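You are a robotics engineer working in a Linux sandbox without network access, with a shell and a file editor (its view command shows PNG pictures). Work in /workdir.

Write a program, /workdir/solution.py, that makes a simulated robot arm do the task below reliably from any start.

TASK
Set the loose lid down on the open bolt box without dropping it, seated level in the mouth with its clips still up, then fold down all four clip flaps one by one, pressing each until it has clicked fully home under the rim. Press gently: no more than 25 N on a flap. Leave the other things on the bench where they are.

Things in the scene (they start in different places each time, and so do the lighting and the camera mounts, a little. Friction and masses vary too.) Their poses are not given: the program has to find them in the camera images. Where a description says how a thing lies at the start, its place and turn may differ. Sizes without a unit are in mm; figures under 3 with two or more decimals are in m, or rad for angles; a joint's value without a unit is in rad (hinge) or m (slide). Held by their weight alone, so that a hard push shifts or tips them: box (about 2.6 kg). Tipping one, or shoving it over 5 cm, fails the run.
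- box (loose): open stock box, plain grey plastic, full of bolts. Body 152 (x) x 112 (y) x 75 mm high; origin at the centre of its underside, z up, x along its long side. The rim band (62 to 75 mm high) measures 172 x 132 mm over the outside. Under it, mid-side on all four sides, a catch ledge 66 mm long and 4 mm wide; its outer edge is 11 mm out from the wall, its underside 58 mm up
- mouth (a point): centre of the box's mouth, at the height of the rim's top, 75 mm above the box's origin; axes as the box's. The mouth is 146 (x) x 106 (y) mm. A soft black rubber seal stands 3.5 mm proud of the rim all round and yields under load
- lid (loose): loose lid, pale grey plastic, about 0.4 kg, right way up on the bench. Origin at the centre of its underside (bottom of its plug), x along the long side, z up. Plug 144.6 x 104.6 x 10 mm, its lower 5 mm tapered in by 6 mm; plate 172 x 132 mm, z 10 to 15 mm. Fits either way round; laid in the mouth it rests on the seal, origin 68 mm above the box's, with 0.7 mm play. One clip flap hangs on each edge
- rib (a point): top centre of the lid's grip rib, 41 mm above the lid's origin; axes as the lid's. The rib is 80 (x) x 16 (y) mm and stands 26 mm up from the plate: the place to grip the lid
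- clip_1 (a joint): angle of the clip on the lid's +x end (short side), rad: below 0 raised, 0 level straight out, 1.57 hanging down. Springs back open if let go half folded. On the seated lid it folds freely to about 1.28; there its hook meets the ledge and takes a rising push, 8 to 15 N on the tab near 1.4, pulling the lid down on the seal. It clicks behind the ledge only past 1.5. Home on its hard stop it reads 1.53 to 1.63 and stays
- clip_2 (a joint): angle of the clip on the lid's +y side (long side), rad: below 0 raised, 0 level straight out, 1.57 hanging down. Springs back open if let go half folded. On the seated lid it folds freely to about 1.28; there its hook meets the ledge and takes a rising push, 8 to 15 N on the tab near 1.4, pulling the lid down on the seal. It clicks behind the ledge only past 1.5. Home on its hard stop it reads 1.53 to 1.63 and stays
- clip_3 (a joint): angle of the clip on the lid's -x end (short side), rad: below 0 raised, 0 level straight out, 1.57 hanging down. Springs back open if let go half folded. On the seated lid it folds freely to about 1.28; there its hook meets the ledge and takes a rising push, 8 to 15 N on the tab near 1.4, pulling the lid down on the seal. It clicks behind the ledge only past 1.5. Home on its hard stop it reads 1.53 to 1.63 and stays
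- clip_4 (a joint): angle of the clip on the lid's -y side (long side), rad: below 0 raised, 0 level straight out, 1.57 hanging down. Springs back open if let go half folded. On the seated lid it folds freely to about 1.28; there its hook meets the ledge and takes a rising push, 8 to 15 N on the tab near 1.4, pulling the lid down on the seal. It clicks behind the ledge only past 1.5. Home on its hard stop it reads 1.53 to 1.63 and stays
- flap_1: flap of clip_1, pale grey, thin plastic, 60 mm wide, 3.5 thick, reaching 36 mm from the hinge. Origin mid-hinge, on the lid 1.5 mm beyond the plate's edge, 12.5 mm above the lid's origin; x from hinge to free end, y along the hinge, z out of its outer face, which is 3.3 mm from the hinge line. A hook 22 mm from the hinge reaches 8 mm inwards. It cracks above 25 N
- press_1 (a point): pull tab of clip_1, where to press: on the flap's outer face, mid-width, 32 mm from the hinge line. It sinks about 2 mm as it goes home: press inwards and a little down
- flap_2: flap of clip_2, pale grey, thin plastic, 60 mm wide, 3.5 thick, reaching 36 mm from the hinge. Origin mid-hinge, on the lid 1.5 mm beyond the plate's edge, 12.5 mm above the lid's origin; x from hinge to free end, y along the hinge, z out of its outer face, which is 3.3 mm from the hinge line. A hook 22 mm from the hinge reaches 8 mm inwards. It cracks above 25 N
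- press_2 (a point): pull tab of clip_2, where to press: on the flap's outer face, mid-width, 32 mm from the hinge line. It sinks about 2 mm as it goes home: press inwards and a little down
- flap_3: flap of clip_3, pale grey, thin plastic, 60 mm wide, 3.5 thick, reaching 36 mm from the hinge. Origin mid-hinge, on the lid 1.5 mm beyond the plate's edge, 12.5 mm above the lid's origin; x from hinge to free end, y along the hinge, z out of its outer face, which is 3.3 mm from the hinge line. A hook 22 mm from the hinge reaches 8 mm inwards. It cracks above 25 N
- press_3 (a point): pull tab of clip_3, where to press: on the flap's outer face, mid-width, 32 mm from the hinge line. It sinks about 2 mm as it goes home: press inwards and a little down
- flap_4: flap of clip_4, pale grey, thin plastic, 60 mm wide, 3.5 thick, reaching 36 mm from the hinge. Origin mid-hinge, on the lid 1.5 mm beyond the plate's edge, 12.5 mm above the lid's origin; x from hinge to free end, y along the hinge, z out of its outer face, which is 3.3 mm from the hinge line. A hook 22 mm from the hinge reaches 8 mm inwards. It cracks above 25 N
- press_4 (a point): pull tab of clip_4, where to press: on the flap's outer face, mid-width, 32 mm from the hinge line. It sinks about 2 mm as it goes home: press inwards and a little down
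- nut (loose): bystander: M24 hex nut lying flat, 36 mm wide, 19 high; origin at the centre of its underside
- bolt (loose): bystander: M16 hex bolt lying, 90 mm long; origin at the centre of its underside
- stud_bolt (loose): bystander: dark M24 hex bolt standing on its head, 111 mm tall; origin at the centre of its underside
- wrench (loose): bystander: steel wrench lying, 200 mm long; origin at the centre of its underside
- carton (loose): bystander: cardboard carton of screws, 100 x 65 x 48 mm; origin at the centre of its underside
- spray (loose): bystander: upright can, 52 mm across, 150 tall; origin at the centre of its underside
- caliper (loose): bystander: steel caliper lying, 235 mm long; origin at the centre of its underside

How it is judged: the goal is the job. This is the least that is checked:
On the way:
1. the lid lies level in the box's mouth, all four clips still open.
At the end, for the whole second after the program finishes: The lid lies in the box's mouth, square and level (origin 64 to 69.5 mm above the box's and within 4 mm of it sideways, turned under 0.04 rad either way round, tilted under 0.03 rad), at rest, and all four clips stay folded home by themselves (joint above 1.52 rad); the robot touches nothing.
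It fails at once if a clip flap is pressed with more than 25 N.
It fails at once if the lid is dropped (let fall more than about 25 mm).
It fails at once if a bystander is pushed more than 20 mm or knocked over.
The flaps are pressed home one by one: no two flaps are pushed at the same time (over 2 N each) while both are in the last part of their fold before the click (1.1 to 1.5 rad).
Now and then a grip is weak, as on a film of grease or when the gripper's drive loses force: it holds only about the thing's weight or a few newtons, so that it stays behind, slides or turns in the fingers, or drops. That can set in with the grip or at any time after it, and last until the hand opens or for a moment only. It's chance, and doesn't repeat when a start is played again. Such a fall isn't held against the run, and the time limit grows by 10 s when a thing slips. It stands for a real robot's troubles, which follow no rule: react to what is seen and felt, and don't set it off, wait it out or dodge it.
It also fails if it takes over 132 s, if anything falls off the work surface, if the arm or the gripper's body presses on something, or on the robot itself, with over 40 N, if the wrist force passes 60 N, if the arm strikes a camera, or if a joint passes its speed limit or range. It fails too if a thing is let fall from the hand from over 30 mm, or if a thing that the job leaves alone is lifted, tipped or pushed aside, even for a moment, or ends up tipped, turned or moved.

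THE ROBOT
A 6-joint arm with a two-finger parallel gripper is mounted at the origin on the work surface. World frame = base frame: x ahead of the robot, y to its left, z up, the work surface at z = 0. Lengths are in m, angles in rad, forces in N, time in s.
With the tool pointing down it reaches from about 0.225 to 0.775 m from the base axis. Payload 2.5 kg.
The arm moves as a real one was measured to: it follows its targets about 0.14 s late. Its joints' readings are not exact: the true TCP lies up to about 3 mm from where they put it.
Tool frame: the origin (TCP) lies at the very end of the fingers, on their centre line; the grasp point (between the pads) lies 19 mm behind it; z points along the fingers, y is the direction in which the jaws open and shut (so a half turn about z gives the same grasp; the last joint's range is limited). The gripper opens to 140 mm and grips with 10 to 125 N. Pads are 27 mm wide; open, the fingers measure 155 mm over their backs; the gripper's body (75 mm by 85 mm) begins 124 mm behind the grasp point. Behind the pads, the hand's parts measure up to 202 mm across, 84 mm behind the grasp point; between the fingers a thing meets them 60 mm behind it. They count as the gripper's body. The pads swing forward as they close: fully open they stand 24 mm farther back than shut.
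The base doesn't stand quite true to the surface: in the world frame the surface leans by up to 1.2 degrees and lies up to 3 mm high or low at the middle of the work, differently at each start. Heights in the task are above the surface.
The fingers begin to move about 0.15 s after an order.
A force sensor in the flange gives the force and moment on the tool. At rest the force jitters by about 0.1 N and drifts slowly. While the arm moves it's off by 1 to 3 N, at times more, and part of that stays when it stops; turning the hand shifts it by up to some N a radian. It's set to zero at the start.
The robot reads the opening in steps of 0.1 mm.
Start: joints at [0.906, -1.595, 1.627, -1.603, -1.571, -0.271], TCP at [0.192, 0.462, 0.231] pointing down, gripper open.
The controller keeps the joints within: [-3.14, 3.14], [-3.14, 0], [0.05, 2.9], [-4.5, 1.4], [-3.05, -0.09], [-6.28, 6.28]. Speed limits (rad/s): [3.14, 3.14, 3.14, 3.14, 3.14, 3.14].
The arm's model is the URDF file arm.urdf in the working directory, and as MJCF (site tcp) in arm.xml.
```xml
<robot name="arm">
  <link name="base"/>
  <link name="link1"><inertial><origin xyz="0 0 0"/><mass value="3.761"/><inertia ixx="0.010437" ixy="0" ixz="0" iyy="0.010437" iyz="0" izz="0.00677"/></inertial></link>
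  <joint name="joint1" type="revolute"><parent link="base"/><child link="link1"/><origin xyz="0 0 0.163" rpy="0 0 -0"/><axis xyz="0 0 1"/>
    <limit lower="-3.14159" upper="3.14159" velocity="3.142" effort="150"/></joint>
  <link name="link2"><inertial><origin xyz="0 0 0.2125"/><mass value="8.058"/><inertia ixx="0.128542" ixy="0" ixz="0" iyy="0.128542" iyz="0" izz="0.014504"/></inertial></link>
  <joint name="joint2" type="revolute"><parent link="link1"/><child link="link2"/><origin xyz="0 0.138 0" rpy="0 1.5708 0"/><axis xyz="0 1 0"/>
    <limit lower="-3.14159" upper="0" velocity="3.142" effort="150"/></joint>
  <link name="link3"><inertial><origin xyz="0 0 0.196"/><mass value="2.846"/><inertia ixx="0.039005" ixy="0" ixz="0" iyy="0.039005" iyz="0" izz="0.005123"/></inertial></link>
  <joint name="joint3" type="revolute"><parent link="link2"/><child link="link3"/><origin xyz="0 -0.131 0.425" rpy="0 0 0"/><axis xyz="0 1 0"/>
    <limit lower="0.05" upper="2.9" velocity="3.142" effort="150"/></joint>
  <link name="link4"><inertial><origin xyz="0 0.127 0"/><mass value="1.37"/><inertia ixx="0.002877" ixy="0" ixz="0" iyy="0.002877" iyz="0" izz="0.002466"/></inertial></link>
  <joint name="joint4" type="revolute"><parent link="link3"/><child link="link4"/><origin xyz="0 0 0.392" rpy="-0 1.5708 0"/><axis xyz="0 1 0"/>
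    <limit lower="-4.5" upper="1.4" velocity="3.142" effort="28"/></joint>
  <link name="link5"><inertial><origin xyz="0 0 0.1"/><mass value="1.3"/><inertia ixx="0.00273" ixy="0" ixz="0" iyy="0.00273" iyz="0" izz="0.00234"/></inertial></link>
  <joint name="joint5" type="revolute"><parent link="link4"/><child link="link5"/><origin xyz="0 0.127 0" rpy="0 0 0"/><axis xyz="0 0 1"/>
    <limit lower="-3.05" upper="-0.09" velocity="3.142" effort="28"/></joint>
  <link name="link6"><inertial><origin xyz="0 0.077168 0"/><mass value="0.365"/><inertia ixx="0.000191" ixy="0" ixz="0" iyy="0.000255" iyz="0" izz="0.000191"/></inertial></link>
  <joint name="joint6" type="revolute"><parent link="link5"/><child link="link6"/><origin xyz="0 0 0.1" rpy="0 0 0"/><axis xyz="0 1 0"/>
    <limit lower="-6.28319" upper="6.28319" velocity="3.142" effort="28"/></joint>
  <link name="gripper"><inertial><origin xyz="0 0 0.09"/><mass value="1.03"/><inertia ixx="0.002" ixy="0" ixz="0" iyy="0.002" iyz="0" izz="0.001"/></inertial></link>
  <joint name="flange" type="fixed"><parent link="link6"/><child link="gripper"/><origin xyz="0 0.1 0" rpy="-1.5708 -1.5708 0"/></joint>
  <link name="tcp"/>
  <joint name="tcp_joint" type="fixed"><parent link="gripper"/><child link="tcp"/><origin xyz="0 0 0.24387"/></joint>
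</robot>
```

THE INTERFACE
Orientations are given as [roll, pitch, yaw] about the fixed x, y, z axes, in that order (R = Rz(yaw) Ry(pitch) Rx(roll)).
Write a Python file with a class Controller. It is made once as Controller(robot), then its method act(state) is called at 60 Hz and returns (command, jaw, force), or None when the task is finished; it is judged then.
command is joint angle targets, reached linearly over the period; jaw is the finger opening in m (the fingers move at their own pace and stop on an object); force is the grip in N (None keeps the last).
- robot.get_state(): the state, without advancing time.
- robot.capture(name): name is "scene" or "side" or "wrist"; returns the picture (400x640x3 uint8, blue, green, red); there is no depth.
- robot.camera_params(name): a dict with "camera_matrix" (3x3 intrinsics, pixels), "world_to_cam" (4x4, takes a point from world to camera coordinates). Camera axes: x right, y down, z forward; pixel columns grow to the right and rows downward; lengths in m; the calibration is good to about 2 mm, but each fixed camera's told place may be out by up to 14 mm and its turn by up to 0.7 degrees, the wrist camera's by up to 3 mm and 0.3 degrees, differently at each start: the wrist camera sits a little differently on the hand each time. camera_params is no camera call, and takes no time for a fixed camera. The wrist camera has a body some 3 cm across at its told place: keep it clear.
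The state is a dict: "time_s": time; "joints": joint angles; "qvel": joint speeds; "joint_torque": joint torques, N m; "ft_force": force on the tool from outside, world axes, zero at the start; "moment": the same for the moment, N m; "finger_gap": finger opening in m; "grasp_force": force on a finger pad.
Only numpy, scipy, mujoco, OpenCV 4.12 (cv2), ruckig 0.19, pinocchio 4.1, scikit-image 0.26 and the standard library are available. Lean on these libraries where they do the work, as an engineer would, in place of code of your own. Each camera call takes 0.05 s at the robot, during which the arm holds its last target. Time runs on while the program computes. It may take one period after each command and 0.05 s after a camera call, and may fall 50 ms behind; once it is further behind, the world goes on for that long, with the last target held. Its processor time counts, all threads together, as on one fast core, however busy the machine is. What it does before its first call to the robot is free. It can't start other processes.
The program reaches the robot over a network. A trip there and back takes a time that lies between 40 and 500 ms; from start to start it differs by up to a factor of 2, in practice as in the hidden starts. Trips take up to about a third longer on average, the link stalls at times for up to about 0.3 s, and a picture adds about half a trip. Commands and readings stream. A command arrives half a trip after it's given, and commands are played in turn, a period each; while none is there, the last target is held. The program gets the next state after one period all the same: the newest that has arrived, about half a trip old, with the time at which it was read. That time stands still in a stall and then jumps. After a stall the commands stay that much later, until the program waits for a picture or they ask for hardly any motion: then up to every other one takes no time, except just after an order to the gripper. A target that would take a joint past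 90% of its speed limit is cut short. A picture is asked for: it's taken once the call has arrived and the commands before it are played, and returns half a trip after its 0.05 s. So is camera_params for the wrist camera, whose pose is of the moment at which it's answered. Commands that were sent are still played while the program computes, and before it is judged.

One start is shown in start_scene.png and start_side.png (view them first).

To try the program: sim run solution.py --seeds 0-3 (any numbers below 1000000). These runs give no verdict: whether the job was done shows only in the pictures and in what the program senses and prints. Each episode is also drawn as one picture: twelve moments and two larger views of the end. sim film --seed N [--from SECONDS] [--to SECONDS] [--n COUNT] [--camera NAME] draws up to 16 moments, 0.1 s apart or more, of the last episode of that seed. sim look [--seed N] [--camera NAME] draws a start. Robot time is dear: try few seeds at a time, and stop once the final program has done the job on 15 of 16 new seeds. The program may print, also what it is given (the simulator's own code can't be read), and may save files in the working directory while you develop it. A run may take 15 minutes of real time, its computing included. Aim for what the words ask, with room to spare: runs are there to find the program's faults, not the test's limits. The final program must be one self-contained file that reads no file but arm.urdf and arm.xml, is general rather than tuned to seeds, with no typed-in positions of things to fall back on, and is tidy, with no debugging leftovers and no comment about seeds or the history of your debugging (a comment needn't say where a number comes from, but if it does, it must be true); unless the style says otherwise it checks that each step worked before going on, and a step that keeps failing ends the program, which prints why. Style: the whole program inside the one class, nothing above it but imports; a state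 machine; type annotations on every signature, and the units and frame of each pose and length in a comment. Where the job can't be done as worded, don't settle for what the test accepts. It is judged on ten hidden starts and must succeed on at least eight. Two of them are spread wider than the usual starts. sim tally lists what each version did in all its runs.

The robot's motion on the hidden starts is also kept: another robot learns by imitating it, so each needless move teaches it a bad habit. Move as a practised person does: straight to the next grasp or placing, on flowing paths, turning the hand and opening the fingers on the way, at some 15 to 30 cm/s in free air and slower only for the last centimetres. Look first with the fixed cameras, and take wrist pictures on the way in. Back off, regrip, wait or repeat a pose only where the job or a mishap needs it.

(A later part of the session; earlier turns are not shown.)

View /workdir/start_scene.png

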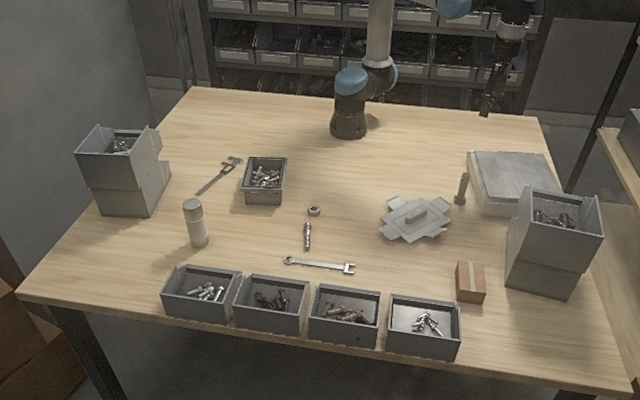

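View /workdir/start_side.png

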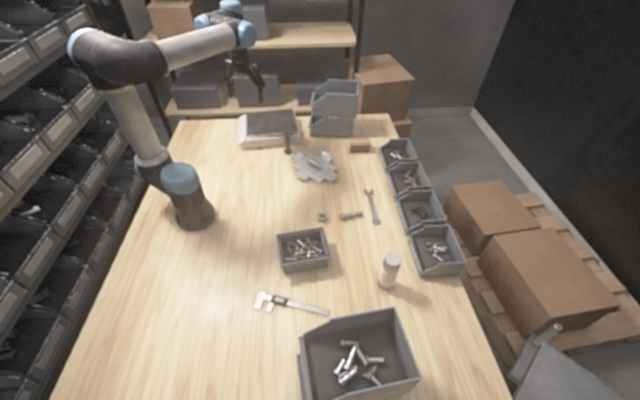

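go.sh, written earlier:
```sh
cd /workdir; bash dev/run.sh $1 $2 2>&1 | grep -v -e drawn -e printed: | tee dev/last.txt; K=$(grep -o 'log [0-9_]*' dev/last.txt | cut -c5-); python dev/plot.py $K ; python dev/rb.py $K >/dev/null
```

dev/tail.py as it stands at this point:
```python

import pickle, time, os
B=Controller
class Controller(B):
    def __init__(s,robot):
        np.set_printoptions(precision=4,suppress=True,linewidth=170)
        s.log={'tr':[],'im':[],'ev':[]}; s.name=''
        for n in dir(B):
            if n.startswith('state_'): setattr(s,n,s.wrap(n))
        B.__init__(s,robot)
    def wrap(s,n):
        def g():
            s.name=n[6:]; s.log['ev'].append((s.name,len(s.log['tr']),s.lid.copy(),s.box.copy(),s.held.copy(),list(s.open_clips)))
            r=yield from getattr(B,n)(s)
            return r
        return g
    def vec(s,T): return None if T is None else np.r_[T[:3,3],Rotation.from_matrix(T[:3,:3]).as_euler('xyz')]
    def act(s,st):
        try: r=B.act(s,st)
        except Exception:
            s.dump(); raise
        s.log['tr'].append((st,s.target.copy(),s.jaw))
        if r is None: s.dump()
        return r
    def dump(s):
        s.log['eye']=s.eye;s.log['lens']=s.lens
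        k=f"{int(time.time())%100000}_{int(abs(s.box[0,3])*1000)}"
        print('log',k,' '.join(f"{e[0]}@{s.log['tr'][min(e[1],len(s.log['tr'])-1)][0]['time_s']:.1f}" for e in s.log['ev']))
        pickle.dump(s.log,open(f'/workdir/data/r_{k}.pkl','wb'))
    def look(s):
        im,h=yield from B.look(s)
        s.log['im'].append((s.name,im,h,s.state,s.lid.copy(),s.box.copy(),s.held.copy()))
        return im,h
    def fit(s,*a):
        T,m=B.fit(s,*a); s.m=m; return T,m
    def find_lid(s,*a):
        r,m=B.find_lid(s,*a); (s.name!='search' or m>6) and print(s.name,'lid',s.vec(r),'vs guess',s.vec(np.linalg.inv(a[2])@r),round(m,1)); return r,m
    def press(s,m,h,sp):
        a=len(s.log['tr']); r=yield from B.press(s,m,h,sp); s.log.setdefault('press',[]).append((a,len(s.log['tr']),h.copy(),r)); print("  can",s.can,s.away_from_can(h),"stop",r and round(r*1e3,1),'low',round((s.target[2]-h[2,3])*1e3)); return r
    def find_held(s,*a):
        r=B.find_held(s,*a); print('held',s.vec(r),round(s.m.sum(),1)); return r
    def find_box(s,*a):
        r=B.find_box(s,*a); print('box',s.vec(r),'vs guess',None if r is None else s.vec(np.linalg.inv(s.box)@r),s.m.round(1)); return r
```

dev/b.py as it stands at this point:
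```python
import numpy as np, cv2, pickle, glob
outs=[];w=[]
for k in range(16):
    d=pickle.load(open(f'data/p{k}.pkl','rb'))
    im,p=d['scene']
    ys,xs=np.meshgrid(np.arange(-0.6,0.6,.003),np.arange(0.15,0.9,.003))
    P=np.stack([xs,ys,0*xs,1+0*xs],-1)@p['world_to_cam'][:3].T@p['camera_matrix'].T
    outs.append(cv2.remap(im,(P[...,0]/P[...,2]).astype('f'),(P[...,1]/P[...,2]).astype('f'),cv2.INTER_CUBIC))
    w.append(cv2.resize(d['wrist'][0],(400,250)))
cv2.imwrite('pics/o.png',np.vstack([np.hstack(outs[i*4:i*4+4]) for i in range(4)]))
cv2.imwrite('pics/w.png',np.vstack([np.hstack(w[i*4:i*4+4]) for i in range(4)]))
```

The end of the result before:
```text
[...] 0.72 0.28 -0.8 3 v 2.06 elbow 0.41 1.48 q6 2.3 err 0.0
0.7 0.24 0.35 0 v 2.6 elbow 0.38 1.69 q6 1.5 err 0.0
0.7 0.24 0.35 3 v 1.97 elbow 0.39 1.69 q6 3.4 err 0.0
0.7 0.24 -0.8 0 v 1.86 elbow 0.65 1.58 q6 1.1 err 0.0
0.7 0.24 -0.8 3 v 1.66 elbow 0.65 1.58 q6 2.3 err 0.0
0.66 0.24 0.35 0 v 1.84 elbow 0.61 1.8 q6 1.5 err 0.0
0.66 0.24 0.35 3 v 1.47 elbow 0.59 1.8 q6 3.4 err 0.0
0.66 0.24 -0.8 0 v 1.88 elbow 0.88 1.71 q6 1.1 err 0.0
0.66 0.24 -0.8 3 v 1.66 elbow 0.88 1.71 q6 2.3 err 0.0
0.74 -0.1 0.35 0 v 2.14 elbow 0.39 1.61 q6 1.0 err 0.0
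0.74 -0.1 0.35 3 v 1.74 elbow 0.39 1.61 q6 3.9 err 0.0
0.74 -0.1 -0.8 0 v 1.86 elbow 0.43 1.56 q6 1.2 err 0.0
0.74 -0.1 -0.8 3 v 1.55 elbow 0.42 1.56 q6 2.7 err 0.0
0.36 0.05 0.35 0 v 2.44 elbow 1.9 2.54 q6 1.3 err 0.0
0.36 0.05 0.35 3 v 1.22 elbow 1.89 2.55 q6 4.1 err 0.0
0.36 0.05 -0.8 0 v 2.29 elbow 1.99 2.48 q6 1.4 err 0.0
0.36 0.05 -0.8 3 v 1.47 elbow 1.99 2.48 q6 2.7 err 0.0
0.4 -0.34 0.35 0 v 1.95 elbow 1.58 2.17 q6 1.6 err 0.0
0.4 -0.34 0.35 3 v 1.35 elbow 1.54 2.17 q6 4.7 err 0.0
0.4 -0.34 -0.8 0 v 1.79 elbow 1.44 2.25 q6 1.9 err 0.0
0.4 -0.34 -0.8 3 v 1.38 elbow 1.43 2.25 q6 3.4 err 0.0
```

```bash
cd /workdir && bash dev/go.sh 103,10
```

```text
seed 103: ran (39.02 s, 0.27 s of it while the program computed)
  peaks (forces smoothed over 0.04 s; joint_speed as a share of its limit): {'wrist_N': 11.67, 'joint_speed': 0.69}
    approach lid [ 0.5305  0.2673 -0.0044 -0.0005 -0.0087  0.414 ] vs guess [-0.0041 -0.0099 -0.0044 -0.0005 -0.0087 -0.0223] 6.6
    held [-0.0016 -0.0003 -0.0261 -0.0013  0.0174 -0.0022] 3.8
    box [ 0.6557 -0.2684 -0.0031  0.002  -0.0092  0.2808] vs guess [-0.0002  0.0024 -0.0031  0.0013 -0.0005  0.019 ] [1. 1. 1. 1.]
    check_seat lid [ 0.6543 -0.2672  0.064   0.0045 -0.0081  0.2794] vs guess [-0.0004  0.0017 -0.0009  0.0025  0.0011 -0.0014] 5.0
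      can [ 0.012 -0.124] 0.0 stop 5.7 low -37
      can [ 0.012 -0.124] 0.0 stop 2.4 low -37
      can [ 0.012 -0.124] 0.0 stop 3.5 low -37
      can [ 0.012 -0.124] 1.0 stop 2.0 low -36
    check_clips lid [ 0.6551 -0.2651  0.0629 -0.0048 -0.0076  0.2854] vs guess [-0.0016  0.0003 -0.0011 -0.0092  0.0005  0.0061] 7.8
    Done: the lid is seated and all four clips are home.
    log 20048_655 survey@0.0 approach@0.0 grasp@3.8 carry@6.2 seat@8.9 check_seat@13.5 fold@14.3 fold@18.4 fold@23.8 fold@29.5 check_clips@35.2
seed 10: ran (53.44 s, 1.33 s of it while the program computed)
  peaks (forces smoothed over 0.04 s; joint_speed as a share of its limit): {'wrist_N': 13.85, 'joint_speed': 0.48}
    approach lid [ 0.6189 -0.0684 -0.0032 -0.0047 -0.0023  2.4199] vs guess [-0.0123  0.0164 -0.0032 -0.0047 -0.0023 -0.0236] 5.5
    Trying again: the lid slipped from the fingers
    search lid [ 0.6194 -0.069  -0.0026 -0.0073 -0.0015  2.4195] vs guess [-0.001   0.0002 -0.0476 -0.0073 -0.0015 -0.2362] 8.0
    search lid [ 0.6194 -0.0689 -0.0026 -0.0082 -0.001   2.4195] vs guess [-0.001   0.0002 -0.0476 -0.0082 -0.001  -0.2362] 8.0
    search lid [ 0.6194 -0.0689 -0.0026 -0.0082 -0.0011  2.4195] vs guess [-0.001   0.0002 -0.0476 -0.0082 -0.0011 -0.2362] 8.0
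    search lid [ 0.6194 -0.069  -0.0026  0.0075  0.0021 -0.7221] vs guess [ 0.0008  0.0006 -0.0476  0.0075  0.0021  0.5492] 8.0
    search lid [ 0.6192 -0.0687 -0.0019  0.0172 -0.0023 -0.7218] vs guess [ 0.0005  0.0005 -0.0469  0.0172 -0.0023  0.5495] 8.0
    search lid [ 0.6192 -0.0687 -0.0019  0.0172 -0.0025 -0.7218] vs guess [ 0.0005  0.0005 -0.0469  0.0172 -0.0025  0.5495] 8.0
    Trying again: the lid slipped from the fingers
    search lid [ 0.6194 -0.0691 -0.0026 -0.0052 -0.0003  2.4189] vs guess [-0.0003  0.0001 -0.0476 -0.0052 -0.0003 -0.2503] 8.0
    search lid [ 0.6194 -0.0691 -0.0026 -0.0074 -0.0011  2.4189] vs guess [-0.0003  0.0001 -0.0476 -0.0074 -0.0011 -0.2503] 8.0
    search lid [ 0.6194 -0.0691 -0.0026 -0.0075 -0.001   2.4189] vs guess [-0.0003  0.0001 -0.0476 -0.0075 -0.001  -0.2503] 8.0
    search lid [ 0.6194 -0.0691 -0.0026  0.0065  0.0012 -0.7227] vs guess [ 0.0003  0.0002 -0.0476  0.0065  0.0012  0.5351] 8.0
    search lid [ 0.6188 -0.0691 -0.0004  0.0059  0.0121 -0.7232] vs guess [ 0.0002 -0.0004 -0.0454  0.0059  0.0121  0.5347] 8.0
    search lid [ 0.6192 -0.0688 -0.0019  0.0159 -0.003  -0.7224] vs guess [-0.      0.0001 -0.0469  0.0159 -0.003   0.5354] 8.0
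    held [ 0.0014  0.0002 -0.0206  0.0002 -0.0001 -0.0019] 3.3
    box [ 0.6637  0.2223 -0.0019  0.0001 -0.0045  2.8571] vs guess [-0.0029 -0.0077 -0.0019  0.0053 -0.0043 -0.0227] [1.  1.  0.2 1. ]
    check_seat lid [0.6623 0.22   0.0672 0.0003 0.     2.8666] vs guess [0.001  0.0026 0.0011 0.0003 0.0045 0.0096] 5.1
      can None 0.0 stop 4.5 low -37
      can None 0.0 stop 3.2 low -37
      can None 0.0 stop 2.7 low -37
      can None 0.0 stop 3.2 low -25
    check_clips lid [ 0.6614  0.2193  0.0654 -0.0109 -0.0106  2.8578] vs guess [-0.0007  0.0014 -0.0018 -0.0113 -0.0106 -0.0089] 7.8
    Done: the lid is seated and all four clips are home.
    log 20084_663 survey@0.0 approach@0.0 grasp@5.4 carry@8.1 search@9.2 grasp@10.6 carry@14.3 search@15.4 grasp@16.8 carry@20.6 seat@22.2 check_seat@26.7 fold@27.6 fold@32.6 fold@37.8 fold@44.5 check_clips@49.5
2 run
Traceback (most recent call last):
  File "/workdir/dev/plot.py", line 23, in <module>
    k=np.where((z<-5)&(abs(P[:,1,3])<.01)&(x>-10))[0];i=k[np.argmax(z[k]<-13)]-10
                                                          ~~~~~~~~~^^^^^^^^^^
ValueError: attempt to get argmax of an empty sequence
```

```bash
cd /workdir && cat > dev/e2.py <<'E'
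import pickle,sys
exec(open('solution.py').read())
np.set_printoptions(precision=1,suppress=True,linewidth=170)
c=Controller(None)
for k,W in (('20084_663',[(7.6,9.3),(13.8,15.5),(20.1,21.8)]),('20048_655',[(5.8,8.6)])):
  L=pickle.load(open(f'data/r_{k}.pkl','rb'))
  for a,b in W:
    print(k)
    for st,t,j in [x for x in L['tr'] if a<x[0]['time_s']<b][::5]:
        print(f"{st['time_s']:.2f} z {c.kinematics(st['joints'])[2,3]*1e3:.0f} gap {st['finger_gap']*1e3:.1f} gf {st['grasp_force']:.1f}",np.array(st['ft_force']))
E
python dev/e2.py; sim film --seed 103 --from 29.5 --to 36 --n 6 --camera wrist
```

```text
20084_663
7.61 z 28 gap 44.0 gf 0.0 [ 0.9 -3.   0.2]
7.69 z 23 gap 44.0 gf 0.0 [ 2.  -4.1  0.2]
7.77 z 20 gap 44.0 gf 0.0 [ 1.4 -3.7  0. ]
7.86 z 18 gap 44.0 gf 0.0 [ 1.4 -3.4  0.2]
7.92 z 18 gap 43.2 gf 0.0 [ 1.1 -3.7  0.2]
8.02 z 18 gap 21.6 gf 0.0 [ 1.2 -3.4  0.2]
8.11 z 18 gap 15.4 gf 14.0 [ 1.4 -2.6  0.9]
8.17 z 18 gap 15.4 gf 14.1 [ 1.4 -2.7  1.7]
8.27 z 18 gap 15.4 gf 14.1 [ 1.4 -2.6  1.4]
8.36 z 18 gap 15.4 gf 14.1 [ 1.3 -2.6  1.6]
8.43 z 18 gap 15.4 gf 14.1 [ 1.5 -2.6  1.6]
8.50 z 18 gap 15.4 gf 14.1 [ 1.4 -2.8  1.3]
8.56 z 18 gap 15.4 gf 14.1 [ 1.4 -2.7  1.4]
8.68 z 18 gap 15.4 gf 13.8 [ 1.4 -2.9 -1.1]
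8.76 z 19 gap 15.4 gf 13.6 [ 1.3 -2.8 -1.9]
8.86 z 24 gap 15.3 gf 12.6 [ 1.2 -2.3 -3.4]
8.92 z 31 gap 15.2 gf 12.6 [ 0.3 -2.2 -4.3]
9.02 z 49 gap 3.6 gf 0.0 [ 0.8 -2.3 -1. ]
9.09 z 67 gap 0.0 gf 0.0 [ 1.1 -3.  -0.4]
9.19 z 92 gap 0.0 gf 0.0 [ 1.7 -3.3 -1. ]
9.25 z 107 gap 0.0 gf 0.0 [ 1.5 -5.1  0.8]
20084_663
13.81 z 29 gap 44.0 gf 0.0 [ 0.8 -4.  -0. ]
13.89 z 24 gap 44.0 gf 0.0 [ 1.7 -2.7 -0.8]
13.97 z 21 gap 44.0 gf 0.0 [ 0.9 -3.3  0.1]
14.07 z 19 gap 44.0 gf 0.0 [ 1.2 -3.7  0.2]
14.15 z 19 gap 40.0 gf 0.0 [ 1.4 -3.3  0.2]
14.22 z 18 gap 21.6 gf 0.0 [ 1.4 -3.3  0.3]
14.27 z 19 gap 15.4 gf 13.4 [ 0.6 -3.4  0. ]
14.38 z 18 gap 15.4 gf 13.7 [ 1.5 -2.3  1.6]
14.44 z 18 gap 15.4 gf 13.7 [ 1.6 -2.4  1.3]
14.55 z 19 gap 15.4 gf 13.7 [ 1.4 -2.4  1.3]
14.64 z 19 gap 15.4 gf 13.7 [ 1.6 -2.4  1.4]
14.72 z 19 gap 15.4 gf 13.7 [ 1.6 -2.4  1.4]
14.82 z 19 gap 15.4 gf 13.6 [ 1.9 -2.4  0. ]
14.88 z 19 gap 15.4 gf 13.4 [ 1.9 -3.1 -1.3]
14.93 z 19 gap 15.4 gf 13.2 [ 1.2 -2.7 -1.7]
15.07 z 24 gap 15.3 gf 12.6 [ 1.8 -2.7 -2.4]
15.14 z 32 gap 15.2 gf 12.6 [ 2.5 -4.7 -3.2]
15.22 z 46 gap 8.2 gf 0.0 [-0.1 -2.4 -1.2]
15.29 z 63 gap 0.0 gf 0.0 [ 0.5 -2.1 -2.7]
15.39 z 89 gap 0.0 gf 0.0 [ 1.3 -2.9 -0.1]
15.48 z 111 gap 0.0 gf 0.0 [ 1.5 -4.2  0.9]
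20084_663
20.12 z 27 gap 44.0 gf 0.0 [ 1.  -2.9 -0.9]
20.23 z 21 gap 44.0 gf 0.0 [ 0.5 -3.6  0. ]
20.29 z 20 gap 44.0 gf 0.0 [ 1.4 -3.2 -0.1]
20.37 z 19 gap 44.0 gf 0.0 [ 1.3 -3.5 -0. ]
20.45 z 19 gap 34.1 gf 0.0 [ 1.1 -3.6  0.5]
20.56 z 19 gap 15.4 gf 14.0 [ 1.4 -2.9  3.3]
20.59 z 18 gap 15.4 gf 13.7 [ 1.3 -3.   1.2]
20.70 z 19 gap 15.4 gf 13.8 [ 1.2 -3.1  1.7]
20.76 z 19 gap 15.4 gf 13.8 [ 0.9 -3.1  1.4]
20.88 z 19 gap 15.4 gf 13.8 [ 1.  -3.   1.8]
20.98 z 18 gap 15.4 gf 13.8 [ 1.  -3.   1.8]
21.05 z 19 gap 15.4 gf 13.8 [ 1.1 -2.9  1.6]
21.14 z 19 gap 15.4 gf 13.5 [ 1.7 -3.3 -1. ]
21.22 z 19 gap 15.4 gf 13.3 [ 0.9 -3.8 -4.7]
21.31 z 22 gap 15.4 gf 13.3 [ 1.2 -3.5 -5.8]
21.37 z 27 gap 15.4 gf 13.2 [ 1.  -3.6 -6.3]
21.47 z 42 gap 15.4 gf 13.2 [ 2.2 -2.4 -7.2]
21.56 z 63 gap 15.4 gf 13.3 [ 2.2 -2.6 -6. ]
21.63 z 82 gap 15.4 gf 13.3 [-0.3 -3.7 -6. ]
21.71 z 101 gap 15.4 gf 13.3 [ 1.9 -3.9 -6.6]
20048_655
5.82 z 24 gap 44.0 gf 0.0 [-1.7 -2.5 -0.3]
5.91 z 19 gap 44.0 gf 0.0 [-1.5 -2.3  0. ]
5.98 z 18 gap 44.0 gf 0.0 [-1.3 -2.3  0.1]
6.05 z 17 gap 44.0 gf 0.0 [-1.4 -2.2  0.5]
6.16 z 17 gap 34.1 gf 0.0 [-1.3 -2.3  0.1]
6.23 z 17 gap 15.6 gf 6.6 [-6.5 10.7  6.5]
6.32 z 17 gap 15.3 gf 14.5 [-1.5 -1.8  1.6]
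6.41 z 17 gap 15.3 gf 14.5 [-1.8 -1.7  1.5]
6.48 z 17 gap 15.3 gf 14.5 [-1.5 -1.7  1.6]
6.57 z 17 gap 15.3 gf 14.5 [-1.5 -1.8  1.6]
6.62 z 17 gap 15.3 gf 14.5 [-1.5 -1.8  1.5]
6.72 z 17 gap 15.3 gf 14.4 [-1.  -1.6  0.2]
6.81 z 17 gap 15.3 gf 13.9 [-1.6 -2.1 -4.8]
6.91 z 19 gap 15.3 gf 13.9 [-0.9 -2.4 -6.7]
6.99 z 26 gap 15.3 gf 13.8 [-1.2 -2.2 -7.3]
7.08 z 39 gap 15.3 gf 13.8 [-1.6 -1.1 -7.5]
7.15 z 55 gap 15.3 gf 13.9 [-1.9 -2.3 -4.5]
7.22 z 73 gap 15.3 gf 13.9 [-1.  -2.5 -6.2]
7.33 z 99 gap 15.0 gf 14.8 [  2.2  -1.9 -17. ]
7.41 z 117 gap 15.0 gf 16.2 [-0.7 -0.3 -4.7]
7.49 z 129 gap 15.0 gf 16.2 [-2.9  0.6 -3.9]
7.56 z 134 gap 15.0 gf 16.2 [-2.1 -1.5 -2.6]
7.66 z 138 gap 15.0 gf 16.2 [-1.4 -2.9 -3.3]
7.74 z 140 gap 15.0 gf 16.2 [-2.2 -2.2 -5. ]
7.82 z 141 gap 15.0 gf 16.2 [-1.3 -3.1 -2.1]
7.88 z 142 gap 15.0 gf 16.2 [-1.6 -1.  -1.7]
7.98 z 144 gap 15.0 gf 16.2 [-0.4 -1.4 -3.9]
8.06 z 145 gap 15.0 gf 16.2 [-2.1 -2.6 -5. ]
8.16 z 146 gap 15.0 gf 16.2 [-1.7 -2.7 -4.4]
8.22 z 148 gap 15.0 gf 16.2 [-2.5 -3.3 -4.6]
8.30 z 149 gap 15.0 gf 16.2 [-2.7 -3.1 -5.9]
8.40 z 150 gap 15.0 gf 16.2 [-3.5 -2.6 -2.9]
8.49 z 152 gap 15.0 gf 16.2 [-1.2 -1.6 -4.9]
8.57 z 153 gap 15.0 gf 16.2 [-3.  -2.3 -4.7]
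picture: /workdir/pics/part_4_103.png
```

View /workdir/pics/part_4_103.png

```bash
cd /workdir && sim tally | tail -1; cat > dev/e3.py <<'E'
import pickle,sys
exec(open('solution.py').read())
np.set_printoptions(precision=1,suppress=True,linewidth=170)
c=Controller(None)
L=pickle.load(open(f'data/r_20048_655.pkl','rb'))
for i in (0,3):
  a,b,h,r=L['press'][i];aw=float(i==3)
  for st,t,j in L['tr'][a+90:b+60:7]:
    H=np.linalg.inv(h)@c.kinematics(st['joints'])
    P=np.array([(H@[x,y,0,1])[:3] for x in(-.0127,.0127) for y in (-.0072,.0072)]);p=P[P[:,0].argmin()]
    print(f"{st['time_s']:.2f}",p*1e3,np.array(st['ft_force'])@h[:3,:3])
E
python dev/e3.py
```

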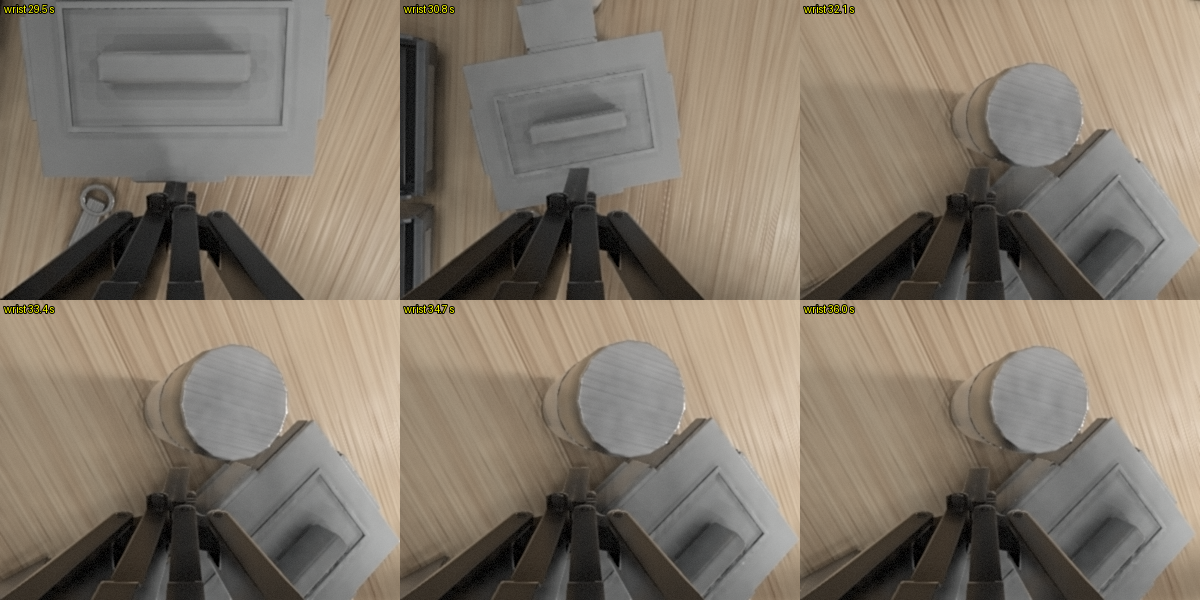

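```text
The program as it stands hasn't run.
16.38 [16.   7.2  6.2] [-1.1 -2.5  3.6]
16.49 [16.   7.1 -5.9] [-2.3 -1.8  2.8]
16.62 [ 15.7   7.2 -17.1] [-1.7 -1.4  0.9]
16.73 [ 15.1   7.2 -23.1] [-2.  -1.4  0.9]
16.84 [ 14.4   7.2 -26. ] [-1.  -1.8  2.2]
16.97 [ 13.3   7.2 -27.8] [-0.7 -1.5  2.6]
17.08 [ 12.1   7.1 -29.3] [-0.4 -1.5  2.7]
17.20 [ 10.6   7.1 -30.9] [-0.3 -2.1  2.2]
17.31 [  9.2   7.2 -32.5] [-1.3 -1.8  0.1]
17.40 [  8.    7.2 -33.8] [-2.4 -1.3 -0.4]
17.54 [  6.6  -7.2 -35.3] [-2.1 -1.4  0.3]
17.66 [  6.2   7.2 -35.9] [-2.4 -1.5  0. ]
17.78 [  6.1   7.2 -35.9] [-1.8 -1.5  0.5]
17.89 [  6.1  -7.2 -36. ] [-1.8 -1.5  0.7]
18.01 [  6.    7.1 -36. ] [-1.1 -1.7  0.6]
18.09 [  5.9   7.1 -35.9] [-0.3 -2.   0.2]
18.15 [  5.8   7.1 -35.9] [ 0.4 -2.2  0. ]
18.15 [  5.8   7.1 -35.9] [ 0.4 -2.2  0. ]
18.47 [  5.7   7.2 -36. ] [ 1.9 -2.6 -0.1]
18.60 [  5.7   7.2 -35.9] [ 2.  -2.8 -0.2]
18.69 [  5.6   7.1 -35.9] [ 2.1 -2.4 -0. ]
18.82 [  5.5   7.2 -35.9] [ 1.8 -2.6 -0.2]
18.95 [  5.6   7.3 -36. ] [ 0.6 -2.2 -0.1]
19.07 [  6.7  -7.2 -35.3] [-2.9 -1.3 -1.1]
19.18 [  9.9   7.4 -27.7] [-1.6 -1.2 -1.8]
19.27 [ 11.9   7.5 -12.4] [-2.4 -1.2 -1.5]
31.03 [-65.6   7.   45. ] [-2.4 -6.6  1.1]
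31.16 [-31.7  11.6  45.6] [-3.6 -7.4  1.5]
31.28 [-2.  15.5 43.8] [-1.1 -2.9  1.8]
31.38 [10.2 16.2 37.5] [-3.1 -4.8  0.2]
31.50 [15.2 16.  24.3] [-3.8 -5.4  1.2]
31.62 [16.1 16.1 10.3] [-2.  -6.1  3.1]
31.75 [16.  16.1 -4. ] [-2.8 -3.8  3.4]
31.86 [ 15.8  16.  -14.5] [-2.3 -5.6  1.3]
31.98 [ 15.2  16.  -22. ] [-3.  -4.9  1.9]
32.10 [ 14.3  15.9 -25.7] [-2.1 -5.6  1.7]
32.18 [ 13.5  15.9 -27.2] [-2.7 -5.9  1.9]
32.33 [ 11.9  16.  -29. ] [-2.  -6.   2.6]
32.43 [ 10.6  16.  -30.2] [-1.  -5.7  3.2]
32.53 [  9.6  16.  -31.2] [-1.1 -5.9  4.4]
32.67 [  7.9  15.9 -32.9] [ 0.  -6.1  3. ]
32.79 [  6.3  16.  -34.4] [-1.6 -5.   2. ]
32.90 [  5.2  16.  -35.4] [-2.3 -5.6  0.2]
33.03 [  4.7  16.  -35.9] [-2.8 -5.7  0.6]
33.15 [  4.6  16.  -35.9] [-2.7 -5.8  0.7]
33.27 [  4.6  16.  -36. ] [-2.8 -5.8  0.7]
33.38 [  4.4  16.  -36.1] [-3.1 -5.9  0.9]
33.48 [  4.2  16.  -36. ] [-3.  -6.   0.9]
33.62 [  3.9  16.  -36. ] [-2.6 -5.9  1.2]
33.73 [  3.7  16.  -36.1] [-2.7 -5.8  1. ]
33.85 [  3.5  16.  -36.1] [-2.8 -5.7  1.1]
33.96 [  3.4  16.  -36.2] [-2.8 -5.5  0.9]
34.08 [  3.2  16.  -36.1] [-2.7 -5.6  1.1]
34.17 [  3.   16.  -36.2] [-2.7 -5.8  1. ]
34.31 [  2.8  16.  -36.2] [-2.8 -5.7  0.8]
34.43 [  2.6  16.  -36.2] [-2.9 -5.6  1.2]
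34.53 [  2.5  16.  -36.2] [-2.6 -5.5  1. ]
34.67 [  2.3  16.  -36.3] [-2.  -5.8  1.5]
34.77 [  2.2  16.  -36.2] [-1.4 -5.5  1.3]
34.90 [  2.2  16.  -36.2] [-0.6 -5.4  1.2]
35.01 [  2.1  15.9 -36.2] [-0.1 -5.3  1. ]
35.12 [  2.   15.9 -36.2] [ 0.5 -5.2  1. ]
35.24 [  2.   15.9 -36.2] [ 0.8 -5.1  0.7]
35.37 [  1.9  15.9 -36.2] [ 1.3 -5.2  0.8]
35.48 [  1.9  15.9 -36.2] [ 1.4 -5.2  1. ]
35.60 [  1.8  15.9 -36.2] [ 1.6 -5.1  0.8]
35.71 [  1.9  16.  -36.2] [ 0.6 -5.9  1.2]
35.79 [  2.2  16.5 -36.2] [-2.  -6.9  0.7]
35.94 [  5.1  20.  -33.1] [-3.2 -5.6 -1.7]
36.04 [  7.6  22.6 -21.7] [-3.1 -4.3 -1.4]
```

```bash
cd /workdir && awk 'length>120' solution.py; sed -n '/def state_fold/,/def state_check_clips/p' solution.py; md5sum solution.py; sim run solution.py --seeds 200-203
```

```text
    def state_fold(self) -> State:
        """Fold one clip with the edge of the shut fingers and press it onto its stop."""
        self.jaw = 0.0
        heading = self.pose(*self.target)[:3, 0]
        along = {clip: self.hinge(self.lid, clip)[:3, 0] @ heading for clip in self.open_clips}
        # Opposite clips share a hand yaw. The one ahead of the hand goes first, which
        # leaves the camera over the lid when the last one is done.
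        _, clip = max((abs(value) + 0.02 * value, clip) for clip, value in along.items())
        hinge = self.hinge(self.lid, clip)
        # Next to the can the hand shifts and leans along the hinge, turns its flat side
        # to the can and presses with a corner. `stance` is the hand's pose from that spot.
        away = self.away_from_can(hinge)
        stance = (self.pose(0, 0, 0, roll=-0.3 * away) @ self.pose(0, 0, 0, yaw=-0.7 * away)
                  @ self.pose(self.PAD_HALF_WIDTH, away * self.PAD_THICKNESS, 0))
        stance = np.linalg.inv(hinge) @ self.facing(hinge @ stance)

        def tip(out: float, up: float, lean: float = 0.06) -> Array:
            """Target with the pressing spot at (out, up), m, hinge frame, the hand leaning out (rad)."""
            return self.aim(hinge @ self.pose(out, 0.016 * away, up, pitch=lean) @ stance)

        # The tab ends up level with the carton's top: next to that, press higher on the flap.
        below = (hinge @ [0.02, 0, 0, 1] - self.box[:, 3])[:2]  # from the box's centre, m, world axes
        roomy = self.carton is not None and np.linalg.norm(below - self.carton) > 0.115
        low = -0.036 if roomy else -0.024  # m, hinge frame
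        # Feel the way from here on (m, hinge frame); the opposite clip's stop is a good guide.
        near = 0.006 if (clip + 2) % 4 in self.open_clips else 0.0046
        # The fingers slide down the flap as they push, which also holds the box down.
        sweep = self.move(*self.rise_to(hinge[2, 3] + 0.045), (tip(0.016, 0.045, 0.0), self.FAST),
                          (tip(0.016, low + 0.017, 0.0), 0.12), (tip(0.015, low + 0.010, 0.02), 0.04),
                          (tip(near, low), 0.018))
        inwards = (tip(near - 0.001, low - 0.0001) - tip(near, low)) / 0.001
        feel = self.creep(inwards, lead=0.0009, length=0.012)
        out = yield from self.press(chain(sweep, feel), hinge, np.linalg.inv(stance)[:, 3])
        yield from self.brake()
        self.backoff = 0.008 * np.r_[hinge[:3, 0] + away * hinge[:3, 1], 0, 0, 0]  # m, world
        if out is None:
            return self.retry("a clip's hard stop was not felt", "check_clips")
        # Where the clip stopped tells how far lid and box have given way.
        self.lid[:3, 3] += hinge[:3, 0] * min(out - self.FLAP_FACE, 0.002)
        self.open_clips.remove(clip)
        return "fold" if self.open_clips else "check_clips"

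    def state_check_clips(self) -> State:
c74898cf66f609e5c479f3a676aac525  solution.py
seed 200: ran (41.86 s, 0.07 s of it while the program computed)
  peaks (forces smoothed over 0.04 s; joint_speed as a share of its limit): {'wrist_N': 17.39, 'joint_speed': 0.6}
  printed:
    Done: the lid is seated and all four clips are home.
seed 201: ran (41.55 s, 0.06 s of it while the program computed)
  peaks (forces smoothed over 0.04 s; joint_speed as a share of its limit): {'wrist_N': 13.0, 'joint_speed': 0.64}
  printed:
    Done: the lid is seated and all four clips are home.
seed 202: ran (43.65 s, 0.07 s of it while the program computed)
  peaks (forces smoothed over 0.04 s; joint_speed as a share of its limit): {'wrist_N': 10.87, 'joint_speed': 0.57}
  printed:
    Done: the lid is seated and all four clips are home.
seed 203: ran (39.0 s, 0.13 s of it while the program computed)
  peaks (forces smoothed over 0.04 s; joint_speed as a share of its limit): {'wrist_N': 9.15, 'joint_speed': 0.48}
  printed:
    Done: the lid is seated and all four clips are home.
seed 200 drawn, picture: /workdir/pics/film_56_200.png
seed 201 drawn, picture: /workdir/pics/film_56_201.png
seed 202 drawn, picture: /workdir/pics/film_56_202.png
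seed 203 drawn, picture: /workdir/pics/film_56_203.png
4 run
```

```bash
cd /workdir && sim run solution.py --seeds 204-207 | grep -v drawn; cat > dev/ends.py <<'E'
import sys,glob,cv2,numpy as np,os
R=[]
for s in sys.argv[1:]:
    im=cv2.imread(max(glob.glob(f'pics/film_*_{s}.png'),key=os.path.getmtime))
    w=im[675:1125,60:540].copy();cv2.putText(w,s,(5,440),0,.8,(0,255,255),2);R.append(w)
cv2.imwrite('pics/w.png',np.vstack([np.hstack(R[i:i+4]) for i in range(0,len(R),4)]))
E
python dev/ends.py 200 201 202 203 204 205 206 207
```

View /workdir/pics/w.png

```text
seed 204: ran (39.58 s, 0.16 s of it while the program computed)
  peaks (forces smoothed over 0.04 s; joint_speed as a share of its limit): {'wrist_N': 9.22, 'joint_speed': 0.59}
  printed:
    Done: the lid is seated and all four clips are home.
seed 205: ran (44.19 s, 0.15 s of it while the program computed)
  peaks (forces smoothed over 0.04 s; joint_speed as a share of its limit): {'wrist_N': 10.03, 'joint_speed': 0.59}
  printed:
    Done: the lid is seated and all four clips are home.
seed 206: ran (45.75 s, 0.18 s of it while the program computed)
  peaks (forces smoothed over 0.04 s; joint_speed as a share of its limit): {'wrist_N': 12.39, 'joint_speed': 0.59}
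  printed:
    Done: the lid is seated and all four clips are home.
seed 207: ran (39.97 s, 0.11 s of it while the program computed)
  peaks (forces smoothed over 0.04 s; joint_speed as a share of its limit): {'wrist_N': 14.37, 'joint_speed': 0.62}
  printed:
    Done: the lid is seated and all four clips are home.
4 run
```

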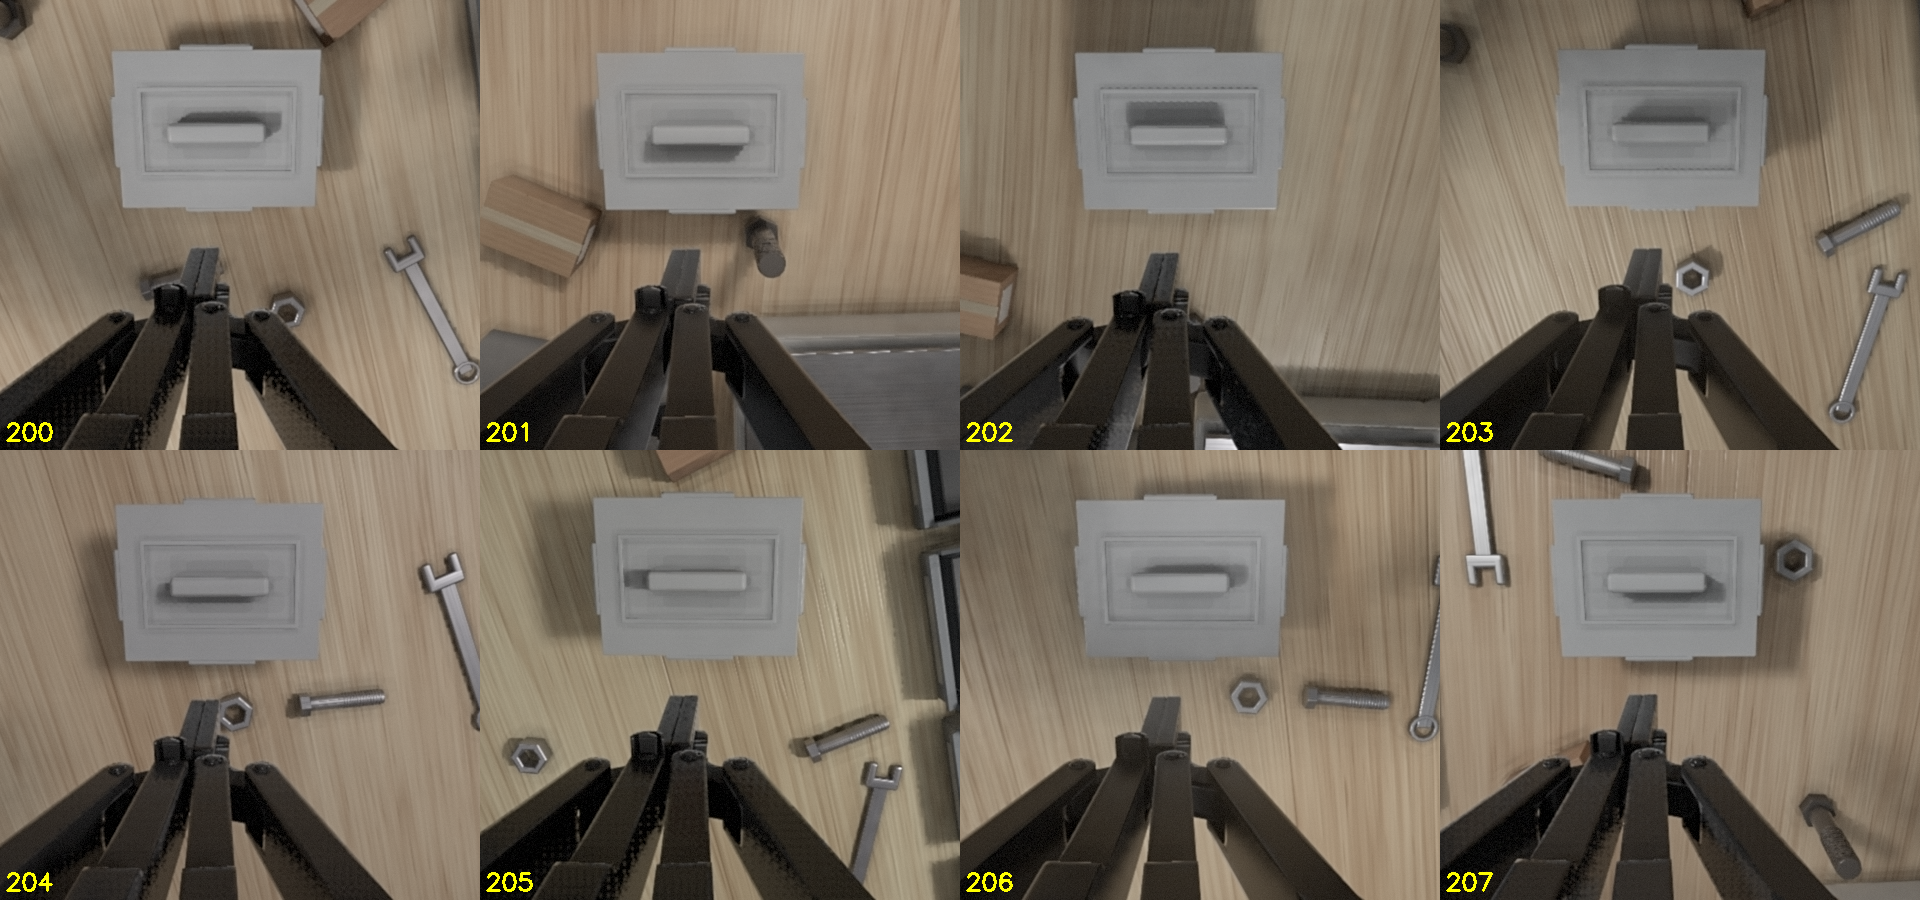

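```bash
cd /workdir && sim run solution.py --seeds 208-211 | grep -v -e drawn -e printed:; sim run solution.py --seeds 212-215 | grep -v -e drawn -e printed:; python dev/ends.py 208 209 210 211 212 213 214 215; sim tally | tail -3
```

View /workdir/pics/w.png

```text
seed 208: ran (41.25 s, 0.22 s of it while the program computed)
  peaks (forces smoothed over 0.04 s; joint_speed as a share of its limit): {'wrist_N': 8.24, 'joint_speed': 0.44}
    Done: the lid is seated and all four clips are home.
seed 209: ran (48.22 s, 0.68 s of it while the program computed)
  peaks (forces smoothed over 0.04 s; joint_speed as a share of its limit): {'wrist_N': 9.85, 'joint_speed': 0.58}
    Trying again: the lid slipped from the fingers
    Done: the lid is seated and all four clips are home.
seed 210: ran (39.43 s, 0.06 s of it while the program computed)
  peaks (forces smoothed over 0.04 s; joint_speed as a share of its limit): {'wrist_N': 10.11, 'joint_speed': 0.53}
    Done: the lid is seated and all four clips are home.
seed 211: ran (37.18 s, 0.17 s of it while the program computed)
  peaks (forces smoothed over 0.04 s; joint_speed as a share of its limit): {'wrist_N': 20.72, 'joint_speed': 0.43}
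    Done: the lid is seated and all four clips are home.
4 run
seed 212: ran (35.99 s, 0.07 s of it while the program computed)
  peaks (forces smoothed over 0.04 s; joint_speed as a share of its limit): {'wrist_N': 13.53, 'joint_speed': 0.62}
    Done: the lid is seated and all four clips are home.
seed 213: ran (37.03 s, 0.14 s of it while the program computed)
  peaks (forces smoothed over 0.04 s; joint_speed as a share of its limit): {'wrist_N': 9.09, 'joint_speed': 0.42}
    Done: the lid is seated and all four clips are home.
seed 214: ran (44.03 s, 0.59 s of it while the program computed)
  peaks (forces smoothed over 0.04 s; joint_speed as a share of its limit): {'wrist_N': 15.45, 'joint_speed': 0.53}
    Trying again: the lid is not seated
    Done: the lid is seated and all four clips are home.
seed 215: ran (38.91 s, 0.08 s of it while the program computed)
  peaks (forces smoothed over 0.04 s; joint_speed as a share of its limit): {'wrist_N': 9.75, 'joint_speed': 0.48}
    Done: the lid is seated and all four clips are home.
4 run
version 10, solution.py: 8 runs, on seeds 100-107; peak wrist force 43 N, highest fall 0 mm, largest shift of a thing to be left alone 4 mm
version 11, dev/logged.py: 2 runs, on seeds 10,103; peak wrist force 14 N, highest fall 0 mm, largest shift of a thing to be left alone 1 mm
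version 12, solution.py as it stands: 16 runs, on seeds 200-215; peak wrist force 21 N, highest fall 0 mm, largest shift of a thing to be left alone 0 mm
```

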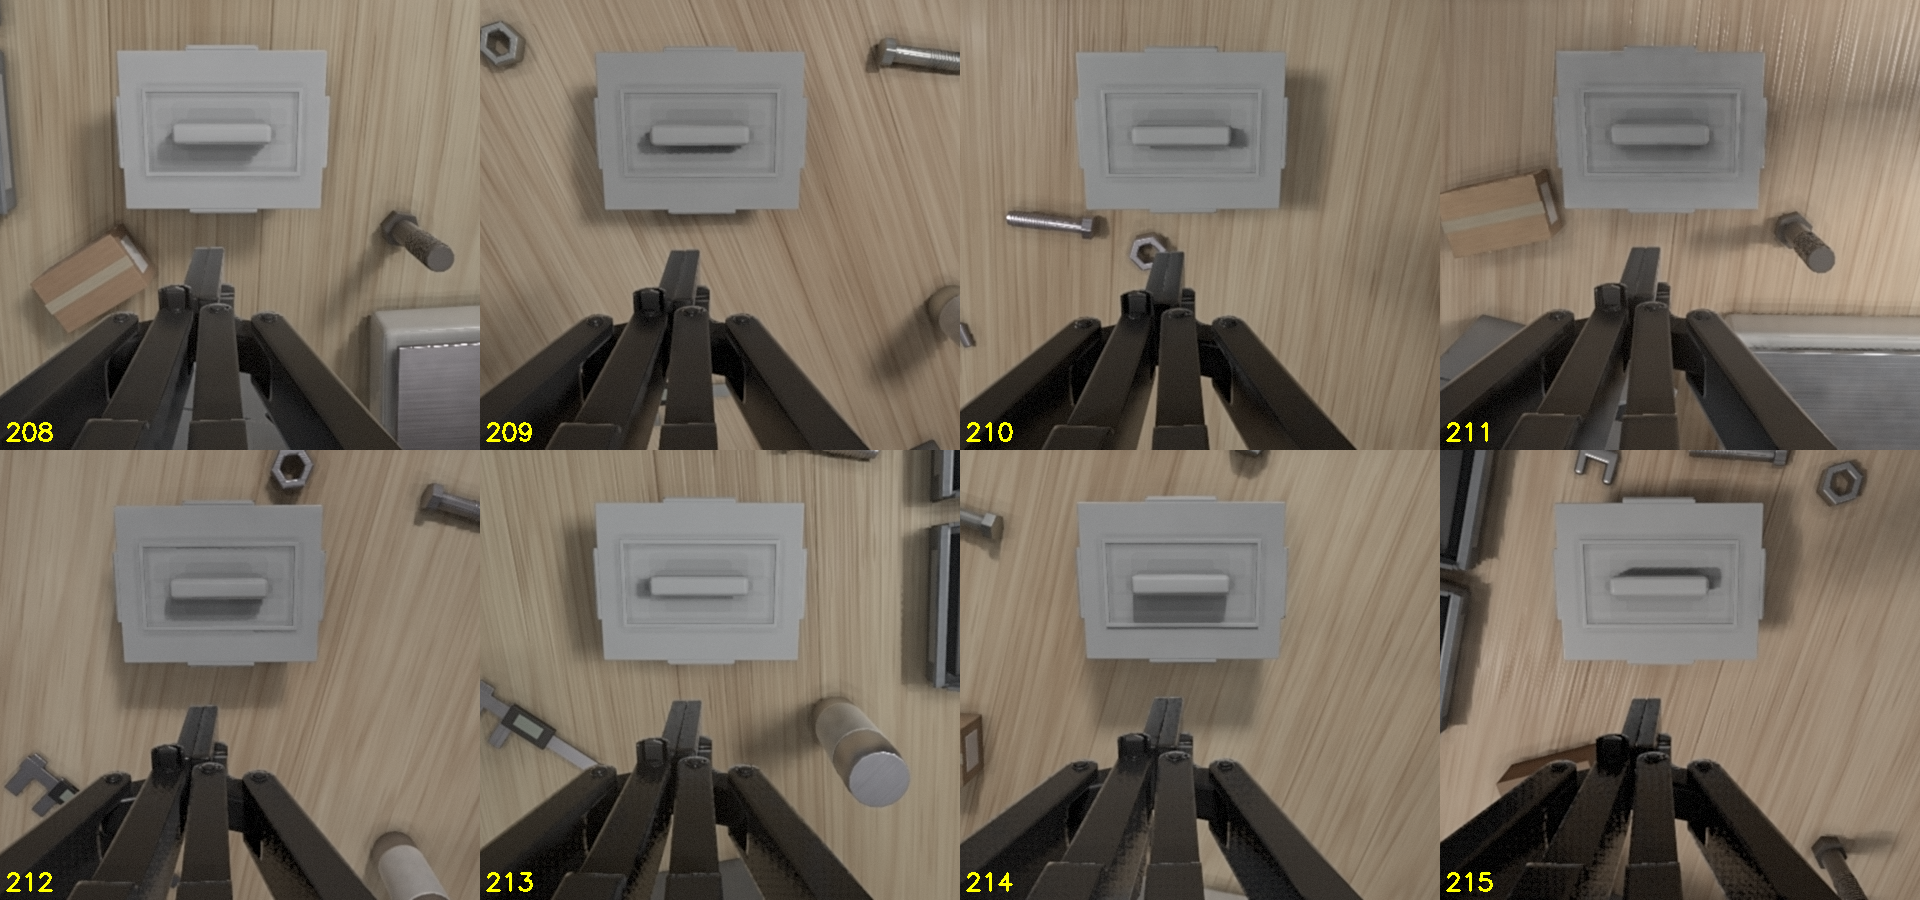

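```bash
cd /workdir && sim film --seed 214 --from 11 --to 22 --n 12 --camera wrist; md5sum solution.py; grep -n -i -e seed -e debug -e 'open(' solution.py; head -12 solution.py
```

```text
picture: /workdir/pics/part_5_214.png
c74898cf66f609e5c479f3a676aac525  solution.py
637:                                        popsize=25, maxiter=40, recombination=0.9, tol=0.01, seed=0,
from collections.abc import Generator, Iterator
from itertools import chain
from operator import itemgetter
from typing import Any

import cv2
import mujoco
import numpy as np
from numpy import ndarray as Array
from scipy.ndimage import convolve1d, gaussian_filter1d
from scipy.optimize import differential_evolution
from scipy.spatial.transform import Rotation
```

View /workdir/pics/part_5_214.png

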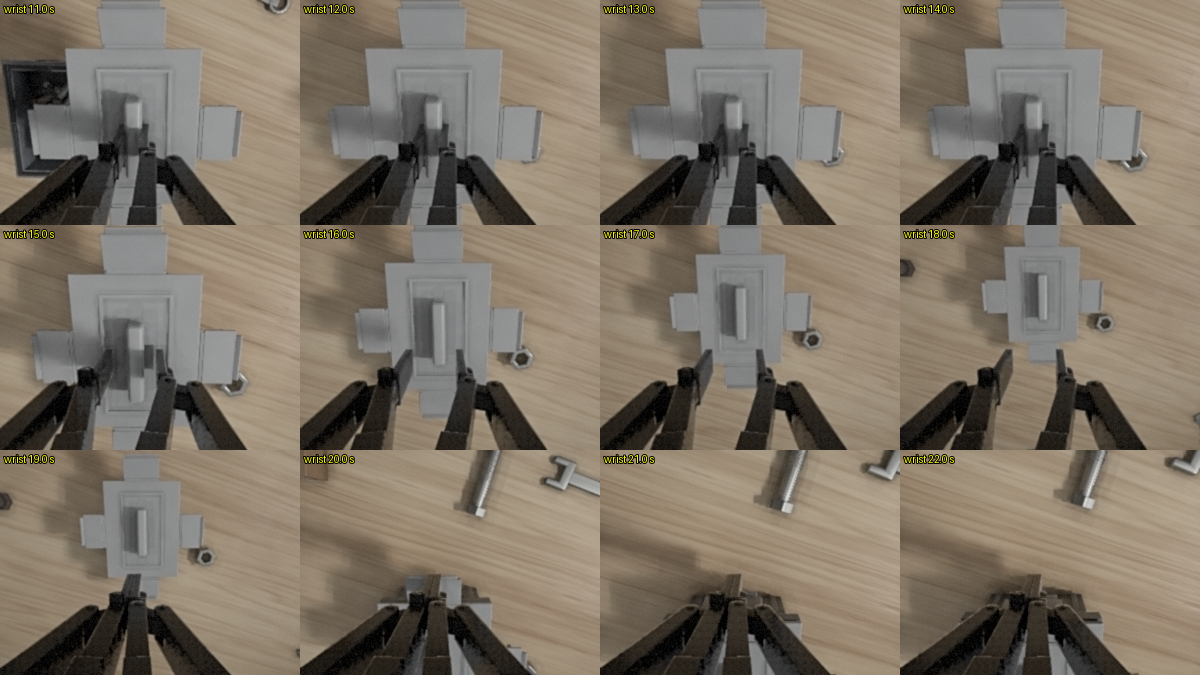

